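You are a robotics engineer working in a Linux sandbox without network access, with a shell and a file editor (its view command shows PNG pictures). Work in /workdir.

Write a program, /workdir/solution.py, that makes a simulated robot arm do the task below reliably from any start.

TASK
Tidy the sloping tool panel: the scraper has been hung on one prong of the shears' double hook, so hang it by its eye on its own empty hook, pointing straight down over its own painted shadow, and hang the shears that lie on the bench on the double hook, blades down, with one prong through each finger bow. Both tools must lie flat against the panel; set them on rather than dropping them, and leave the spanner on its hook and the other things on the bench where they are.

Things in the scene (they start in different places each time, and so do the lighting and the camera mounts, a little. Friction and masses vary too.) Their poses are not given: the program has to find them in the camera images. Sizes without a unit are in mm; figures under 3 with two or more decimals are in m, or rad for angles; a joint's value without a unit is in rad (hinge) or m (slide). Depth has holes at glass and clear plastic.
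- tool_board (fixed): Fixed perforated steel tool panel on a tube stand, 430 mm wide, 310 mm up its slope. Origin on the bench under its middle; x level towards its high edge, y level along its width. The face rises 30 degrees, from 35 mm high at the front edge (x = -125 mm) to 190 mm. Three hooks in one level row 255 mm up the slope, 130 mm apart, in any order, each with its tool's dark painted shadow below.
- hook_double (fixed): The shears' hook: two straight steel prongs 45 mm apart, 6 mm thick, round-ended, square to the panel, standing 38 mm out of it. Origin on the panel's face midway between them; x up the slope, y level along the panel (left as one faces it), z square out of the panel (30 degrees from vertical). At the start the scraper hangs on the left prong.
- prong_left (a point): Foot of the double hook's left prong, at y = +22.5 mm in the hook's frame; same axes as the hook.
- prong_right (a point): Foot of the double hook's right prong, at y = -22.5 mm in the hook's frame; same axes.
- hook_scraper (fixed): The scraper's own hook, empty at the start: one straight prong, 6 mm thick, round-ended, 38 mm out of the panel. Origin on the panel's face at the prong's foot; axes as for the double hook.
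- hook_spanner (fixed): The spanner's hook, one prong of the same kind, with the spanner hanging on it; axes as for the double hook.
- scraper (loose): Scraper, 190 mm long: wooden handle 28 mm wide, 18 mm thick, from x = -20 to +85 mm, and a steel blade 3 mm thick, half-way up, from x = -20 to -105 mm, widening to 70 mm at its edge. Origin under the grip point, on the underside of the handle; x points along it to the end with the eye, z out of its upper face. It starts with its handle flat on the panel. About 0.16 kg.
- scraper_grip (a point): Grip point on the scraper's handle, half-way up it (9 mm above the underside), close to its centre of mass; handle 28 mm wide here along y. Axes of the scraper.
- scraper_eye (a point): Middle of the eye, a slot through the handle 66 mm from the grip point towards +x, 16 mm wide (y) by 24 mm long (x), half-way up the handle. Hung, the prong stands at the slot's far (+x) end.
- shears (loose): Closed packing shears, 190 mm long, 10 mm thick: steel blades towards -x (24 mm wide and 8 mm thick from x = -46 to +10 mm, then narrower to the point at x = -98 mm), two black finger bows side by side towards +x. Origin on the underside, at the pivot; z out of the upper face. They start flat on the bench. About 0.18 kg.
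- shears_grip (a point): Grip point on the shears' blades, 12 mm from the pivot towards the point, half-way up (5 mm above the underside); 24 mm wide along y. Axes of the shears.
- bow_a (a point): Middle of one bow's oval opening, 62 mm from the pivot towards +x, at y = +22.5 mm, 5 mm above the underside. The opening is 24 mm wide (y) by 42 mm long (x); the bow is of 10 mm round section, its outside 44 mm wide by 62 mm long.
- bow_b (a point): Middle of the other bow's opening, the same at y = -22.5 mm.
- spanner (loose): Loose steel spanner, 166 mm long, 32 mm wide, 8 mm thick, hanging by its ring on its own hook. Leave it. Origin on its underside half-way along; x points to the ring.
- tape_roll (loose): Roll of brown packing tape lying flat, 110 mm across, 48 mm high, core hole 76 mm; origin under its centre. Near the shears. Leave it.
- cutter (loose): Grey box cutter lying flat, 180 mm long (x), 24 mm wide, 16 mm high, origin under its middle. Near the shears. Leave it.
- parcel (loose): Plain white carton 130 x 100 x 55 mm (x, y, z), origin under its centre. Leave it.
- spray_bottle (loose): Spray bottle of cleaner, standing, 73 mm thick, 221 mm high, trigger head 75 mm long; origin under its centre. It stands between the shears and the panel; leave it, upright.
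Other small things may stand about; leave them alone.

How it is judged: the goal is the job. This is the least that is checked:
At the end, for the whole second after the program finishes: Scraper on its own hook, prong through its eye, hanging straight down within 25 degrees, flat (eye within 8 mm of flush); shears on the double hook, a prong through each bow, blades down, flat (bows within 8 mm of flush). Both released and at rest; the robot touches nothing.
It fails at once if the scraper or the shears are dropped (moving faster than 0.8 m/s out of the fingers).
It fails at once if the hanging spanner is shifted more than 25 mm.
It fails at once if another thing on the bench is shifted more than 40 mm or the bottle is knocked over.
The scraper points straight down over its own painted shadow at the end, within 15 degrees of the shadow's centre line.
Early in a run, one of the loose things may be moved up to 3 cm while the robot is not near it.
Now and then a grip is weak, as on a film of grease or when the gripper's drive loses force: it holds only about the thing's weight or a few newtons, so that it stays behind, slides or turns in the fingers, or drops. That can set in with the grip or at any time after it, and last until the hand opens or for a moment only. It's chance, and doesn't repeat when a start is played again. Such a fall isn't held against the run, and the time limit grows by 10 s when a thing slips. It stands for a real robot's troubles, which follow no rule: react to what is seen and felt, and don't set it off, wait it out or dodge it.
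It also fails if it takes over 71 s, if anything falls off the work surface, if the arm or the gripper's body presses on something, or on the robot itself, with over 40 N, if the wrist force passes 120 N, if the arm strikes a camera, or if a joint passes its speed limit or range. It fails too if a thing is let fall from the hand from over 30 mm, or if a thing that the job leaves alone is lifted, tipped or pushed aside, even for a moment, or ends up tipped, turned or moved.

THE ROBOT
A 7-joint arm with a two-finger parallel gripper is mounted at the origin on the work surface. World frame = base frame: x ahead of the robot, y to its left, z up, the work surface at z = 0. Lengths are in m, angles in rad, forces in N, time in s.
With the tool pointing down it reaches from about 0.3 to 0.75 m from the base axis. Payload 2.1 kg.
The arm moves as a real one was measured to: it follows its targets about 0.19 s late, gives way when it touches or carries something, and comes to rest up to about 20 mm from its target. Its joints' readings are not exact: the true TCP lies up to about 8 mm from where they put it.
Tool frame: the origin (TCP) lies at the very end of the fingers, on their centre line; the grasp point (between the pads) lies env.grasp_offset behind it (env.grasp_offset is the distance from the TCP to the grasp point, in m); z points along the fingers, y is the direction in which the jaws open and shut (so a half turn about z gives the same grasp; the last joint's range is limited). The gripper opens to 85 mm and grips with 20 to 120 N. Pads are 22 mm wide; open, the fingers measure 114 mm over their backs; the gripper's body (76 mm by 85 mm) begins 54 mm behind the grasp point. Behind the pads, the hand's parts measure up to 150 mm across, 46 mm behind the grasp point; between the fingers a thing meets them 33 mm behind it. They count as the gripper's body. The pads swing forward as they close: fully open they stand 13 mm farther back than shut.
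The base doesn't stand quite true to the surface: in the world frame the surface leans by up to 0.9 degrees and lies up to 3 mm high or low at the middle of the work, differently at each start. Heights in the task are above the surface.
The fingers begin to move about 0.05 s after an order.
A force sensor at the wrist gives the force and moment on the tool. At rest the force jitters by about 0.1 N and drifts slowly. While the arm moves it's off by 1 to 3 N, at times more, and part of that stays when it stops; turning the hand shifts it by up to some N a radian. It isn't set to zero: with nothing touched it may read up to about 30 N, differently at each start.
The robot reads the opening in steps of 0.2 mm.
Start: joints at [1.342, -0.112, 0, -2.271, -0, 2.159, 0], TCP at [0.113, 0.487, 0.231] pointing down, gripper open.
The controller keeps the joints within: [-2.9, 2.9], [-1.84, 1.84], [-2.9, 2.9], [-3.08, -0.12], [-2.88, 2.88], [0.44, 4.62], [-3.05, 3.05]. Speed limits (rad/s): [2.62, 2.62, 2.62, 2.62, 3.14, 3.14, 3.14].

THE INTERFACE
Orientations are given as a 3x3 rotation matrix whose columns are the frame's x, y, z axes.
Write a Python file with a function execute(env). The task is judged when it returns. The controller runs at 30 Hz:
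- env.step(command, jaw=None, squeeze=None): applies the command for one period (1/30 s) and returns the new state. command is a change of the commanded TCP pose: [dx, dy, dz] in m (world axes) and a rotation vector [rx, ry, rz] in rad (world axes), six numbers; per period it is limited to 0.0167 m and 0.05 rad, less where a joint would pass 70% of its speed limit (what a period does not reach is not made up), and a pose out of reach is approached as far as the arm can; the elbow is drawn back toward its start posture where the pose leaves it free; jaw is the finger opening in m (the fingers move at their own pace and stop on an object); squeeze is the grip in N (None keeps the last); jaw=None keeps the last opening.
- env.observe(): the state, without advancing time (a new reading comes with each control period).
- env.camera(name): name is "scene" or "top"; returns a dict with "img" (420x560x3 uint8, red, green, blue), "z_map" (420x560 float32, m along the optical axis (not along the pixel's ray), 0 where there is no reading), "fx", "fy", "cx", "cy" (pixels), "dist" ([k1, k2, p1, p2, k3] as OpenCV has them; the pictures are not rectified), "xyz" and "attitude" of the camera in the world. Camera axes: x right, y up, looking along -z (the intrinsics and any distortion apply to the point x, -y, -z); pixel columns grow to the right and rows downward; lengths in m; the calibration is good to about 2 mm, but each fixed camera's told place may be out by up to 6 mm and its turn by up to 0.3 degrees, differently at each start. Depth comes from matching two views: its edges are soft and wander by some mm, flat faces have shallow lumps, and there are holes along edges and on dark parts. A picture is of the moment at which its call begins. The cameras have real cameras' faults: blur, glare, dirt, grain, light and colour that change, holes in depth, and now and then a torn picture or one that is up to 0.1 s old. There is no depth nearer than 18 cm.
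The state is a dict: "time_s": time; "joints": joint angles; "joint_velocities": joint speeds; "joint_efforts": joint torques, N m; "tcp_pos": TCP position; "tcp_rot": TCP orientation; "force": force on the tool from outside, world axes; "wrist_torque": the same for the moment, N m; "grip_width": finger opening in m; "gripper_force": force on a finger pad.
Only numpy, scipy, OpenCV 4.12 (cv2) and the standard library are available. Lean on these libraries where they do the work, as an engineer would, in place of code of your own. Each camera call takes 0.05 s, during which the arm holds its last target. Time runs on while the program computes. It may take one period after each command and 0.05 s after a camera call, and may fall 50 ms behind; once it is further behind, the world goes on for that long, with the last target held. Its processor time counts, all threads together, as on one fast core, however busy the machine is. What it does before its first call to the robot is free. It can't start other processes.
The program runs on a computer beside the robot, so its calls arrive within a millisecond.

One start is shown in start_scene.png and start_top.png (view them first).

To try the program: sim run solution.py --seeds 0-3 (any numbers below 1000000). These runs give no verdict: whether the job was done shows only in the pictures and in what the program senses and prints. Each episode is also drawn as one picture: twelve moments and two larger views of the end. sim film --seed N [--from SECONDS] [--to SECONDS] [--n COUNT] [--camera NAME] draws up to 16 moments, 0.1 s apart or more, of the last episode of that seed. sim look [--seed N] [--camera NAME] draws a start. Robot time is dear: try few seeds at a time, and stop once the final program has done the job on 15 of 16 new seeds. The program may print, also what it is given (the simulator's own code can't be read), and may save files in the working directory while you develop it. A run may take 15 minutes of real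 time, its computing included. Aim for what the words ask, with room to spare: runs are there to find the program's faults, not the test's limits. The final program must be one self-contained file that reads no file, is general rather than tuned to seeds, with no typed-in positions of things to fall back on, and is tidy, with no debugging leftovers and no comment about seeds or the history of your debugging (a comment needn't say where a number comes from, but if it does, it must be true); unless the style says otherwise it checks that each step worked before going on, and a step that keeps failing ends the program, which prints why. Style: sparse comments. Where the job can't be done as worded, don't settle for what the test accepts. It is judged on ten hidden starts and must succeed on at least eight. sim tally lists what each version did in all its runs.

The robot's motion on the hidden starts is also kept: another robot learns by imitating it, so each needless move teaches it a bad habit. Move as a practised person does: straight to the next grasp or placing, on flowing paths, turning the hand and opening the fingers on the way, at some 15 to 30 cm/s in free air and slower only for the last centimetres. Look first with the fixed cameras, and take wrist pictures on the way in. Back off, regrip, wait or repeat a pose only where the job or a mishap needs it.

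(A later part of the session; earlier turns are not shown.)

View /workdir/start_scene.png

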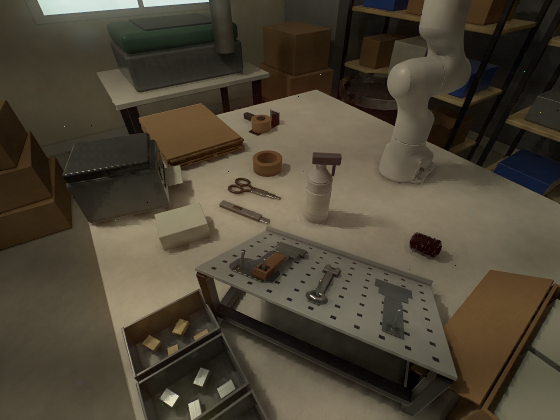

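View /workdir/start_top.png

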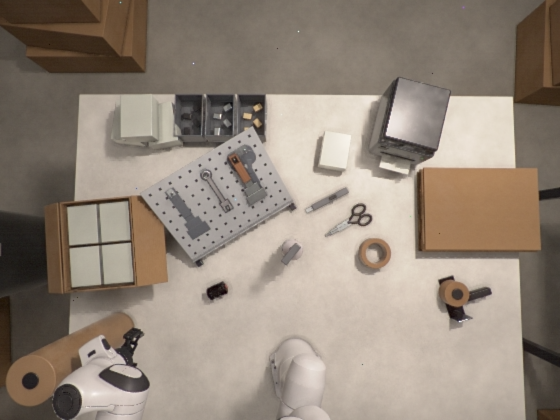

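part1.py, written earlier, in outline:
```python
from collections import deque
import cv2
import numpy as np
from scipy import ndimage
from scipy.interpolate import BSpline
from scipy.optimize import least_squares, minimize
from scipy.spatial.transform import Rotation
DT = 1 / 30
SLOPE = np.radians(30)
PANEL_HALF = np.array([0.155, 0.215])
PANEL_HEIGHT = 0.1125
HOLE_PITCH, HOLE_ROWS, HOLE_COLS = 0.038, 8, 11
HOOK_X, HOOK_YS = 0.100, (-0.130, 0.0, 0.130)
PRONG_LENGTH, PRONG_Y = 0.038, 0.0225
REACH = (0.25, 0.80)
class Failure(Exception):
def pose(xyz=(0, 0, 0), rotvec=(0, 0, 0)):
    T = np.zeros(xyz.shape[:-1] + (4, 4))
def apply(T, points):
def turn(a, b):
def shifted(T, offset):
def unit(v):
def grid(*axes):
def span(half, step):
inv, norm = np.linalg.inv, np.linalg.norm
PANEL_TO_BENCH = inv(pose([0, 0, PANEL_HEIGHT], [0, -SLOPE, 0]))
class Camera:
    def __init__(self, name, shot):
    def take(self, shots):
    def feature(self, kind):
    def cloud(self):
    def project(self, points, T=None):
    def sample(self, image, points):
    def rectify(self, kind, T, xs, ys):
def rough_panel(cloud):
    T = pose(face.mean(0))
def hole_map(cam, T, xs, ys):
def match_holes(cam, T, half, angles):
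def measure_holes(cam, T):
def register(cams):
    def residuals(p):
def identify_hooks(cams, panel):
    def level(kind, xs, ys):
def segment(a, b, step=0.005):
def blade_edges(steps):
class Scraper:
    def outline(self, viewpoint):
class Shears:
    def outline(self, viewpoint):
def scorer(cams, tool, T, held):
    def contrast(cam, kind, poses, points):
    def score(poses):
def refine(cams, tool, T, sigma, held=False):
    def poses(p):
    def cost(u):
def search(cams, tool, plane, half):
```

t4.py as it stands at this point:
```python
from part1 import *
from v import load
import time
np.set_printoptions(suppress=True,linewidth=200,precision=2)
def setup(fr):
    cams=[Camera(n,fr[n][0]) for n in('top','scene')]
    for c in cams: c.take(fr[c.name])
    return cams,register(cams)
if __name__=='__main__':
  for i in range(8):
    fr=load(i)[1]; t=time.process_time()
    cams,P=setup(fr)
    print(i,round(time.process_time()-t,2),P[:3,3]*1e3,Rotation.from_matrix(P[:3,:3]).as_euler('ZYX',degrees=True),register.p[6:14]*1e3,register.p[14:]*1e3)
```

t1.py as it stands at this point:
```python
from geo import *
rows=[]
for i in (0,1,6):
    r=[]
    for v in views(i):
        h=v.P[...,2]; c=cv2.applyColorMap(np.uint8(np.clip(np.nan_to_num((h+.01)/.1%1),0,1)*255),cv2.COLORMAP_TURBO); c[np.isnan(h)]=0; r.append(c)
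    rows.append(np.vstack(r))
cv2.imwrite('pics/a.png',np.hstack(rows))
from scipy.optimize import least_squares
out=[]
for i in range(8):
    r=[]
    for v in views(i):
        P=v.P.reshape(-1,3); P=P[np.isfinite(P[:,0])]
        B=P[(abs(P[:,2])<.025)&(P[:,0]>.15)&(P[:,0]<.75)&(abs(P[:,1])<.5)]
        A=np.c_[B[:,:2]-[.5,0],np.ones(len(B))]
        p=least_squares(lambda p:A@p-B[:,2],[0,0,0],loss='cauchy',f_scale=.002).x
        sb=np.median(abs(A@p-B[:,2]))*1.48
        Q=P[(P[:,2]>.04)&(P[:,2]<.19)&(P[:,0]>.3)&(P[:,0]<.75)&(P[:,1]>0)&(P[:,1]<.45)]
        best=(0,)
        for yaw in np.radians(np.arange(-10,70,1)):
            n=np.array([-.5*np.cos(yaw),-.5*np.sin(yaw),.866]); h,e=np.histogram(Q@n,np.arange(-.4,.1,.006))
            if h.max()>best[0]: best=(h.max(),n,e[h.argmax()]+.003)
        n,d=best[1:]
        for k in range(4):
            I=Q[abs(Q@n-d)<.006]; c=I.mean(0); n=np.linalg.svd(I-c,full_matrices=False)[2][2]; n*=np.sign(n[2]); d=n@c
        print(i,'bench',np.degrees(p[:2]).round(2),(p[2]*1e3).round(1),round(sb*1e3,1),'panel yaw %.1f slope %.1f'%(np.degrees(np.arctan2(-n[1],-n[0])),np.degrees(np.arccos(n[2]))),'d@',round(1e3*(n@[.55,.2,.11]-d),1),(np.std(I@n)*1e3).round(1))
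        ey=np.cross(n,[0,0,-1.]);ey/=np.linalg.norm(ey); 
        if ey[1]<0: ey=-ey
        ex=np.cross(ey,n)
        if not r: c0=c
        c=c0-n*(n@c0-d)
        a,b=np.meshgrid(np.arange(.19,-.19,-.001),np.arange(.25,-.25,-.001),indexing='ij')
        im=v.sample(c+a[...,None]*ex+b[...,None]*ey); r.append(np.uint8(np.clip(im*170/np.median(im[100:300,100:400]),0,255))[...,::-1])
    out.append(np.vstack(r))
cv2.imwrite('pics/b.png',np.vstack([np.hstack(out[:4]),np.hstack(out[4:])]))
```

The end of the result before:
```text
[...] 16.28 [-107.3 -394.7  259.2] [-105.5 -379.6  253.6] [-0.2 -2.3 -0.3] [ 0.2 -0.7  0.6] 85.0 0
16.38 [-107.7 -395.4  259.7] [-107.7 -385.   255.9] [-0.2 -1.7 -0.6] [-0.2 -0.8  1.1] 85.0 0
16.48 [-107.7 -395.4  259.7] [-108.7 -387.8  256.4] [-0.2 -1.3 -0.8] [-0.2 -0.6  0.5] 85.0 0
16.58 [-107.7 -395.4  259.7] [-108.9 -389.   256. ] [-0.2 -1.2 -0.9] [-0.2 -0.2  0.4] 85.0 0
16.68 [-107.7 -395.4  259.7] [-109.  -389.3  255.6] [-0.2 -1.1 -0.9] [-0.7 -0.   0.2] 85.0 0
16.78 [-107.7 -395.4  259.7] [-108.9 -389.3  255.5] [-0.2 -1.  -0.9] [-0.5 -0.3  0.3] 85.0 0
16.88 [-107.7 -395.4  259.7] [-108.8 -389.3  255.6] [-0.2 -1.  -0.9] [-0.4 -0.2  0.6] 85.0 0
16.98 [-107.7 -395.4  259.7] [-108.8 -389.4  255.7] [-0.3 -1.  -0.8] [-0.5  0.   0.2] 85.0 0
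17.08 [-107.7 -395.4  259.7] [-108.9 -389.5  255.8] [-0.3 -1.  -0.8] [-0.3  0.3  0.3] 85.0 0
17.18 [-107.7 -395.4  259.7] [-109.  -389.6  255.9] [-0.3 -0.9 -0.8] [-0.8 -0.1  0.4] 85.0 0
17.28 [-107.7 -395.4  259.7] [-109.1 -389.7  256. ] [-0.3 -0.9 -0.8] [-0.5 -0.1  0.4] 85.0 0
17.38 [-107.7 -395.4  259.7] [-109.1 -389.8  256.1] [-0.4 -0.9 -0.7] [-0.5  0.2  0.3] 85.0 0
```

```bash
cd /workdir; cat > kin.py <<'E'
from part1 import *
DH=[(0,.333,0),(0,0,-1),(0,.316,1),(.0825,0,1),(-.0825,.384,-1),(0,0,1),(.088,0,1)]
def frames(q):
    T=np.eye(4);o=[]
    for (a,d,al),x in zip(DH,q):
        ca,sa=(1,0) if al==0 else (0,al); c,s=np.cos(x),np.sin(x)
        T=T@np.array([[c,-s,0,a],[s*ca,c*ca,-sa,-d*sa],[s*sa,c*sa,ca,d*ca],[0,0,0,1]]); o.append(T)
    return np.array(o)
def jac(q,p):
    F=frames(q); z=F[:,:3,2]; return np.c_[np.cross(z,p-F[:,:3,3]),z].T
def M(s):
    T=pose(s['tcp_pos']);T[:3,:3]=s['tcp_rot'];return T
Q0=np.array([1.342,-.112,0,-2.271,0,2.159,0])
def qcmd(deltas,E,k):
    q=Q0.copy();C=frames(q)[-1]@E;o=[]
    for d in deltas:
        C2=pose(rotvec=d[3:])@C;C2[:3,3]=C[:3,3]+d[:3];C=C2
        for it in range(3):
            T=frames(q)[-1]@E;J=jac(q,T[:3,3]);Ji=np.linalg.pinv(J)
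            q=q+Ji@np.r_[C[:3,3]-T[:3,3],turn(T,C)]+(it==0)*k*(np.eye(7)-Ji@J)@(Q0-q)
        o.append(q)
    return np.array(o)
E
cat > t7.py <<'E'
from kin import *
import pickle
np.set_printoptions(suppress=True,linewidth=200,precision=4)
P,log,sh=pickle.load(open('data/probe.pkl','rb'))
for i in(0,100,-1): E=inv(frames(log[i][1]['joints'])[-1])@M(log[i][1]); print(E[:3].ravel())
q=np.array([s['joints'] for T,s in log]); t=np.array([s['time_s'] for T,s in log]);qd=np.array([s['joint_velocities'] for T,s in log])
Cs=[log[0][0]]+[T for T,s in log]; D=[np.r_[b[:3,3]-a[:3,3],turn(a,b)] for a,b in zip(Cs,Cs[1:])]
for k in(0,.01,.03,.1,.3,1): qc=qcmd(D,E,k); print(k,(qc-q)[[95,260,-1]][:,[0,2,4,6]].ravel())
print(q[[95,260,-1]])
free=(t<11.4)|(t>12.9)
best=[]
for k in(0.0,.02,.05,.15):
  qc=qcmd(D,E,k); print('k',k)
  for j in range(7):
    r=[]
    for dl in(0,.02,.04,.06,.08,.1):
        e=np.interp(t-dl,t,qc[:,j])-q[:,j]; m=free&(abs(qd[:,j])>.012)
        A=np.c_[qd[:,j],np.sign(qd[:,j]),np.gradient(qd[:,j],t),np.ones(len(t))][m]; x=np.linalg.lstsq(A,e[m],rcond=None)[0]; r.append((np.std(A@x-e[m]),dl,x,m.sum()))
    print(j,*min(r,key=lambda a:a[0]))
E
python3 t7.py
```

View /workdir/pics/film_9_2.png

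```text
[ 1.      0.      0.      0.     -0.      1.     -0.     -0.     -0.      0.      1.      0.2804]
[ 1.     -0.     -0.     -0.      0.      1.     -0.     -0.      0.      0.      1.      0.2804]
[ 1.     -0.      0.      0.      0.      1.     -0.     -0.     -0.      0.      1.      0.2804]
0 [ 0.3129 -0.3142 -0.0078 -0.0021  0.6238 -0.6344 -0.0922  0.0678  0.8223 -0.7752 -0.1867  0.1232]
0.01 [ 0.2637 -0.2643 -0.0012 -0.0071  0.512  -0.52   -0.0692  0.0506  0.6957 -0.6608 -0.1439  0.0905]
0.03 [ 0.216  -0.2159  0.0048 -0.0115  0.4978 -0.5054 -0.0665  0.0486  0.7621 -0.7212 -0.165   0.1066]
0.1 [ 0.1858 -0.1853  0.0083 -0.0141  0.5046 -0.5124 -0.0678  0.0495  0.7816 -0.7388 -0.1717  0.1118]
0.3 [ 0.1839 -0.1833  0.0085 -0.0143  0.5077 -0.5155 -0.0684  0.05    0.7819 -0.739  -0.1718  0.1118]
1 [ 0.1839 -0.1833  0.0085 -0.0143  0.5077 -0.5156 -0.0684  0.05    0.7819 -0.739  -0.1718  0.1118]
[[ 0.6103 -0.0271 -0.4052 -2.4807  0.2361  2.9583 -0.298 ]
 [ 0.2915 -0.0112 -0.0836 -2.4705  0.2733  2.9617 -0.332 ]
 [-0.257  -0.1427 -0.1355 -2.1861 -0.0101  2.0561 -0.372 ]]
k 0.0
0 0.18826351016451018 0 [1.0069 0.1051 0.0667 0.7182] 408
1 0.03826922737002498 0.1 [ 0.1581  0.024   0.0017 -0.0241] 206
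2 0.21791940996589226 0 [-1.0381  0.1386 -0.0147 -0.585 ] 420
3 0.024500434604233894 0.06 [0.1355 0.0359 0.009  0.0079] 196
4 0.13175596817731103 0.1 [ 0.0903  0.0972 -0.0238 -0.0411] 184
5 0.031796820623362844 0.04 [ 0.2012 -0.0127  0.0063 -0.0163] 191
6 0.13759178011000456 0.02 [ 0.1555  0.065  -0.019   0.017 ] 146
k 0.02
0 0.1545223563119884 0.1 [0.7239 0.0349 0.0434 0.5046] 408
1 0.02183298138746814 0.1 [ 0.1657  0.017   0.0057 -0.0207] 206
2 0.1694517265099269 0 [-0.4864  0.0562 -0.0383 -0.4216] 420
3 0.017800072107410893 0.02 [0.1822 0.031  0.0188 0.0047] 196
4 0.09657409838220149 0.1 [ 0.08    0.0765 -0.0199 -0.0252] 184
5 0.019032926478928534 0.04 [ 0.1751  0.0011  0.0061 -0.0087] 191
6 0.09961377749985025 0.1 [ 0.0634  0.0439 -0.029   0.0061] 146
k 0.05
0 0.18061153046313194 0.1 [0.6756 0.0743 0.0381 0.5283] 408
1 0.02461761130637407 0.1 [ 0.1727  0.0152  0.0059 -0.0238] 206
2 0.19601845660047942 0 [-0.5349  0.0863 -0.0346 -0.4285] 420
3 0.0152057659622176 0 [0.2051 0.029  0.0235 0.0038] 196
4 0.09708106463259131 0.1 [ 0.0942  0.0795 -0.0181 -0.0309] 184
5 0.01577917768272428 0.04 [ 0.169   0.0059  0.0051 -0.0073] 191
6 0.09613196328015744 0.1 [ 0.0904  0.0438 -0.0268  0.0139] 146
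k 0.15
0 0.19568094392290017 0.1 [0.668  0.1123 0.0368 0.5579] 408
1 0.025576893185361185 0.1 [ 0.1744  0.0144  0.006  -0.0257] 206
2 0.2162213240026399 0.08 [-0.7664  0.1263 -0.0342 -0.4416] 420
3 0.012791050095414643 0 [0.2132 0.0262 0.0234 0.0027] 196
4 0.09336282474729772 0.1 [ 0.1078  0.0777 -0.0146 -0.0358] 184
5 0.013104737043921772 0.04 [ 0.1631  0.0105  0.0047 -0.0057] 191
6 0.09065456000320592 0.1 [ 0.1178  0.0394 -0.0227  0.0191] 146
```

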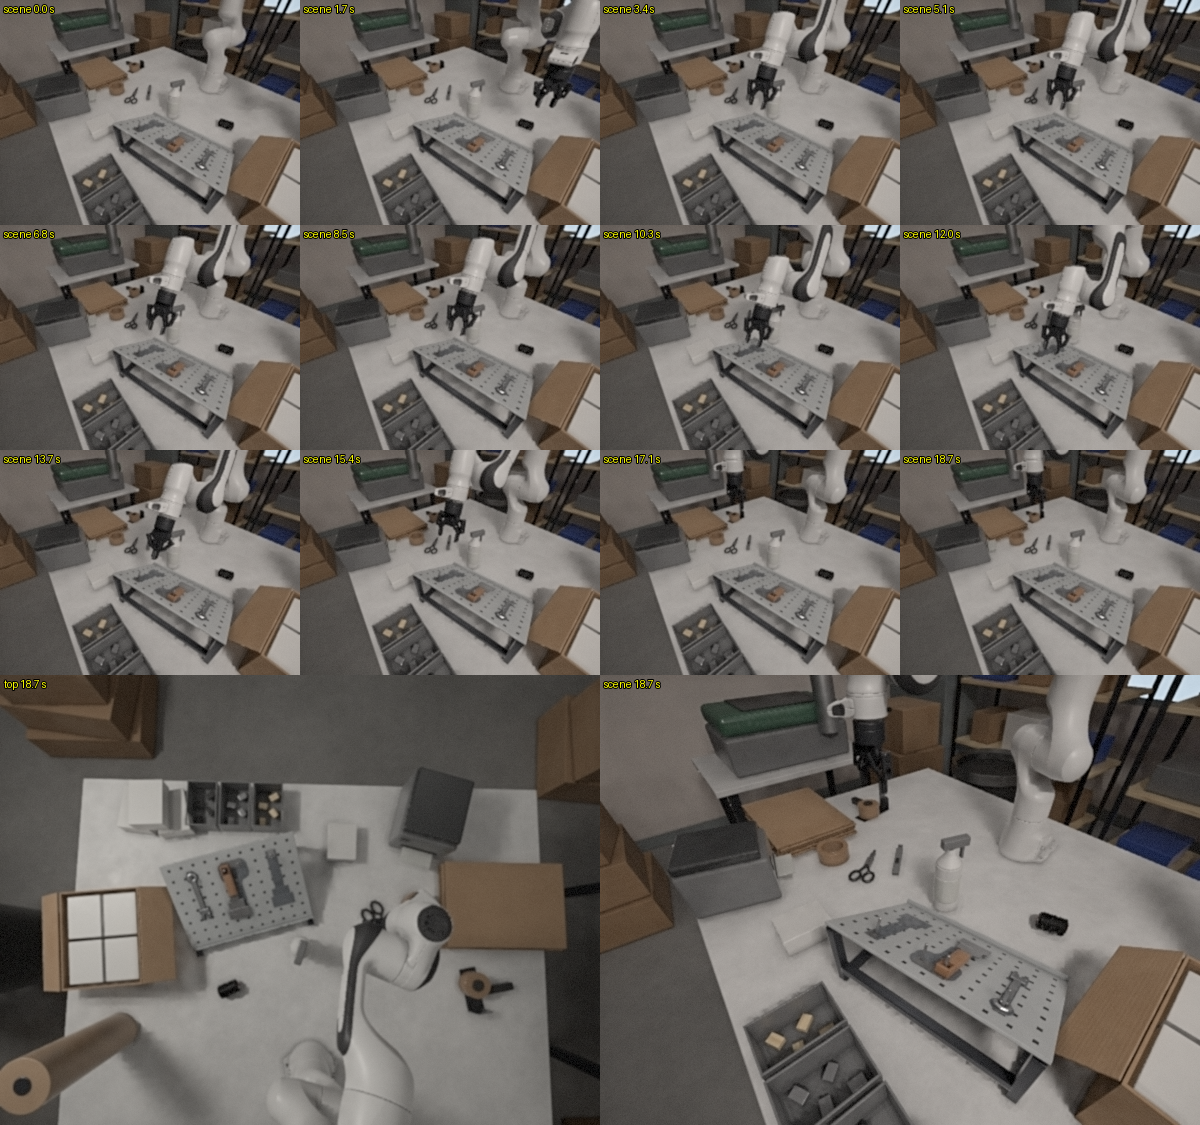

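```bash
cd /workdir; sed -i 's/@(Q0-q)/@(W*(Q0-q))/; s/def qcmd(deltas,E,k)/def qcmd(deltas,E,k,W)/' kin.py; cat > t7.py <<'E'
from kin import *
import pickle
np.set_printoptions(suppress=True,linewidth=200,precision=4)
P,log,sh=pickle.load(open('data/probe.pkl','rb'))
E=pose([0,0,.2804])
q=np.array([s['joints'] for T,s in log]); t=np.array([s['time_s'] for T,s in log]);qd=np.array([s['joint_velocities'] for T,s in log])
Cs=[frames(Q0)[-1]@E]; raw=[log[0][0]]+[T for T,s in log]; D=[np.r_[b[:3,3]-a[:3,3],turn(a,b)] for a,b in zip(raw,raw[1:])]
R=[]
for W in([0,0,1,0,0,0,0],[0,1,1,1,1,1,0],[0,0,1,0,1,0,0],[0,1,1,1,0,0,0],[0,1,1,1,1,1,1]):
  for k in(0.002,.005,.01,.02,.05,.1): qc=qcmd(D,E,k,np.array(W)); e=(qc-q)[[95,180,260,400,-1]][:,2]; R.append((abs(e).mean(),W,k,e))
R.sort(key=lambda a:a[0]); print(*R[:5],sep='\n')
qc=qcmd(D,E,R[0][2],np.array(R[0][1]))
free=(t<11.4)|(t>12.9)
for j in range(7):
    r=[]
    for dl in(0,.02,.04,.06,.08,.1):
        e=np.interp(t-dl,t,qc[:,j])-q[:,j]; m=free&(abs(qd[:,j])>.012)
        A=np.c_[qd[:,j],np.sign(qd[:,j]),np.gradient(qd[:,j],t),np.ones(len(t))][m]; x=np.linalg.lstsq(A,e[m],rcond=None)[0]; r.append((np.std(A@x-e[m]),dl,x,m.sum()))
    print(j,*min(r,key=lambda a:a[0]))
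im=np.full((1400,1600,3),255,np.uint8)
for j in range(7):
    cv2.line(im,(0,j*200+100),(1600,j*200+100),(0,0,0))
    e=np.interp(t-.19,t,qc[:,j])-q[:,j]
    for y,c in((e*3000,(0,0,255)),(np.clip(qd[:,j]*500,-90,90),(255,0,0))): cv2.polylines(im,[np.int32(np.c_[t*90,j*200+100-y])],False,c)
cv2.imwrite('pics/a.png',im)
E
python3 t7.py
```

View /workdir/pics/a.png

```text
(np.float64(0.011278991563577506), [0, 0, 1, 0, 1, 0, 0], 0.02, array([ 0.0103, -0.013 , -0.0088, -0.0099,  0.0143]))
(np.float64(0.014105577400650294), [0, 1, 1, 1, 1, 1, 0], 0.02, array([ 0.0087, -0.0107, -0.0049, -0.0393,  0.0069]))
(np.float64(0.02971877130592706), [0, 1, 1, 1, 1, 1, 1], 0.02, array([ 0.0013, -0.0256, -0.0218,  0.0814,  0.0184]))
(np.float64(0.049549630099914865), [0, 1, 1, 1, 0, 0, 0], 0.02, array([-0.0032, -0.0058,  0.0059, -0.1917, -0.0411]))
(np.float64(0.05015197437283998), [0, 0, 1, 0, 0, 0, 0], 0.02, array([-0.0045, -0.0065,  0.0054, -0.1921, -0.0423]))
0 0.013425105984717588 0.04 [ 0.1655 -0.0048  0.0125  0.0054] 408
1 0.007394275245998688 0.06 [ 0.1804  0.0182  0.0158 -0.0133] 206
2 0.010613035674780984 0.1 [ 0.072  -0.0058  0.0007 -0.0037] 420
3 0.008537766775976256 0.02 [ 0.2167  0.0177  0.0196 -0.0011] 196
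4 0.005661527096711373 0.1 [ 0.0683  0.0232 -0.001   0.0061] 184
5 0.00398442634495887 0.1 [0.0887 0.02   0.0012 0.0007] 191
6 0.00902570496910101 0 [ 0.1613  0.0265  0.0074 -0.0005] 146
```

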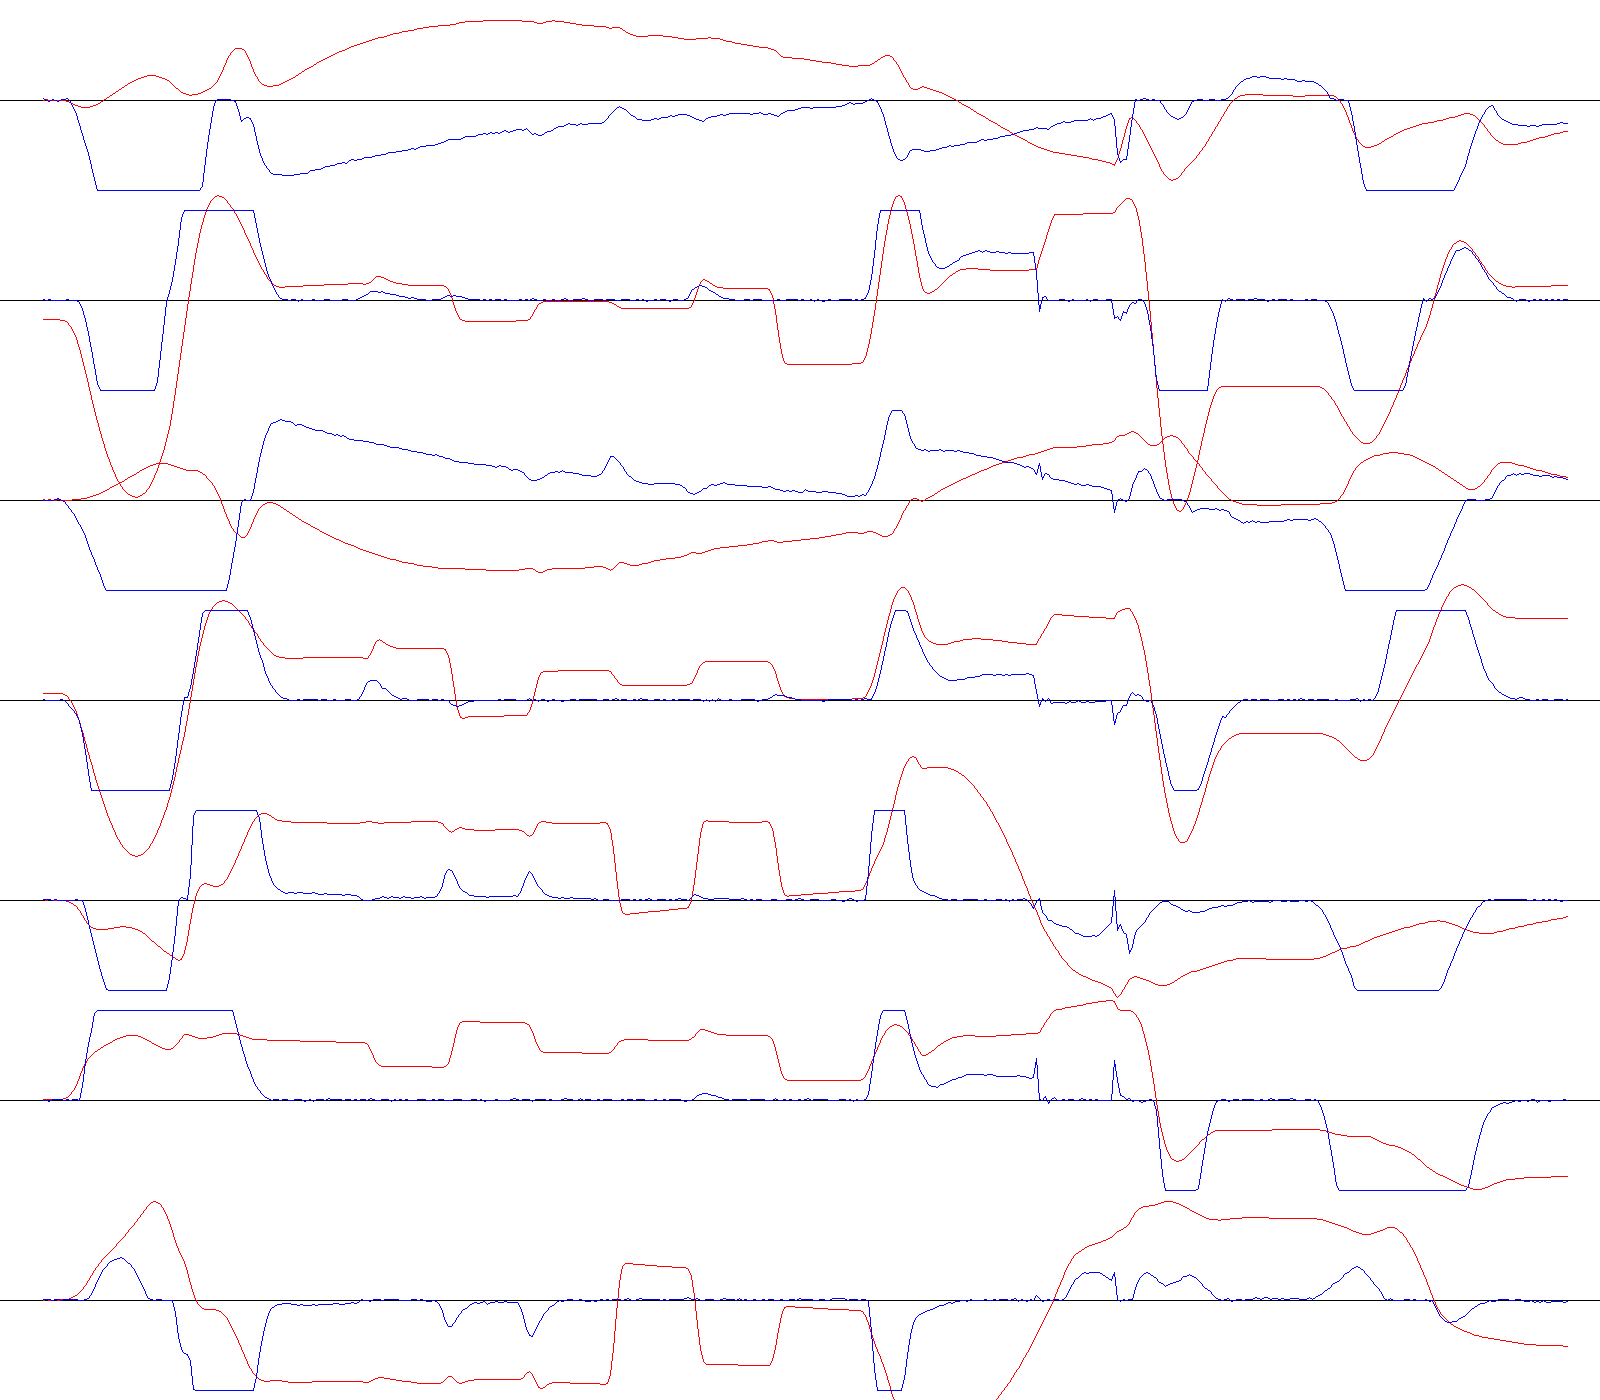

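```bash
cd /workdir; sed -i 's/,register.p.*)$/)/' t4.py; cat > t8.py <<'E'
from t4 import *
for i in (1,4,5,6,7):
    cams,P=setup(load(i)[1]); L=apply(inv(P),np.vstack([c.cloud() for c in cams]))
    print(i)
    for x in(.06,.025,-.01):
        print(x,[int(1e3*np.median(np.r_[L[(abs(L[:,0]-x)<.012)&(abs(L[:,1]-y)<.006)&(L[:,2]>-.02),2],0])) for y in np.arange(.17,.3,.01)])
P,log,sh=pickle.load(open('data/probe.pkl','rb')) if 0 else __import__('pickle').load(open('data/probe.pkl','rb'))
cv2.imwrite('pics/a.png',np.vstack([np.hstack([cv2.resize(s[1]['img'][60:300,120:400,::-1],None,fx=3,fy=3,interpolation=2),cv2.resize(s[2]['img'][90:330,140:420,::-1],None,fx=3,fy=3,interpolation=2)]) for s in sh]))
E
python3 t8.py
```

View /workdir/pics/a.png

```text
1
0.06 [0, 0, 1, 0, 0, 3, 7, 14, 19, 25, 30, 31, 12]
0.025 [0, 0, 0, 0, 4, 10, 15, 20, 27, 31, 37, 43, 49]
-0.01 [0, 0, 0, 0, 5, 16, 21, 27, 33, 38, 45, 49, 55]
4
0.06 [1, 0, -1, -1, -2, -3, -1, 2, 8, 13, 19, 27, 27]
0.025 [2, 0, 0, 0, 0, -1, 5, 13, 20, 26, 33, 41, 50]
-0.01 [1, 0, 0, 0, -1, 12, 21, 28, 34, 43, 50, 56, 64]
5
0.06 [0, 0, 0, -1, 0, 0, 7, 14, 20, 27, 32, 29, 8]
0.025 [0, 0, 0, 1, 4, 12, 18, 26, 34, 40, 47, 51, 47]
-0.01 [0, 0, 0, 9, 19, 26, 33, 39, 46, 54, 60, 67, 72]
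6
0.06 [2, 0, 0, 0, -1, 0, 6, 14, 20, 28, 30, 26, 9]
0.025 [2, 0, 0, 0, 6, 15, 23, 30, 37, 45, 50, 49, 25]
-0.01 [5, 0, 0, 14, 24, 30, 38, 46, 51, 60, 68, 73, 69]
7
0.06 [2, 0, -1, 0, 0, 5, 12, 19, 27, 32, 30, 7, 13]
0.025 [3, 0, 1, 4, 10, 17, 25, 33, 40, 46, 53, 50, 29]
-0.01 [6, 0, 6, 17, 23, 31, 39, 47, 53, 60, 67, 73, 70]
```

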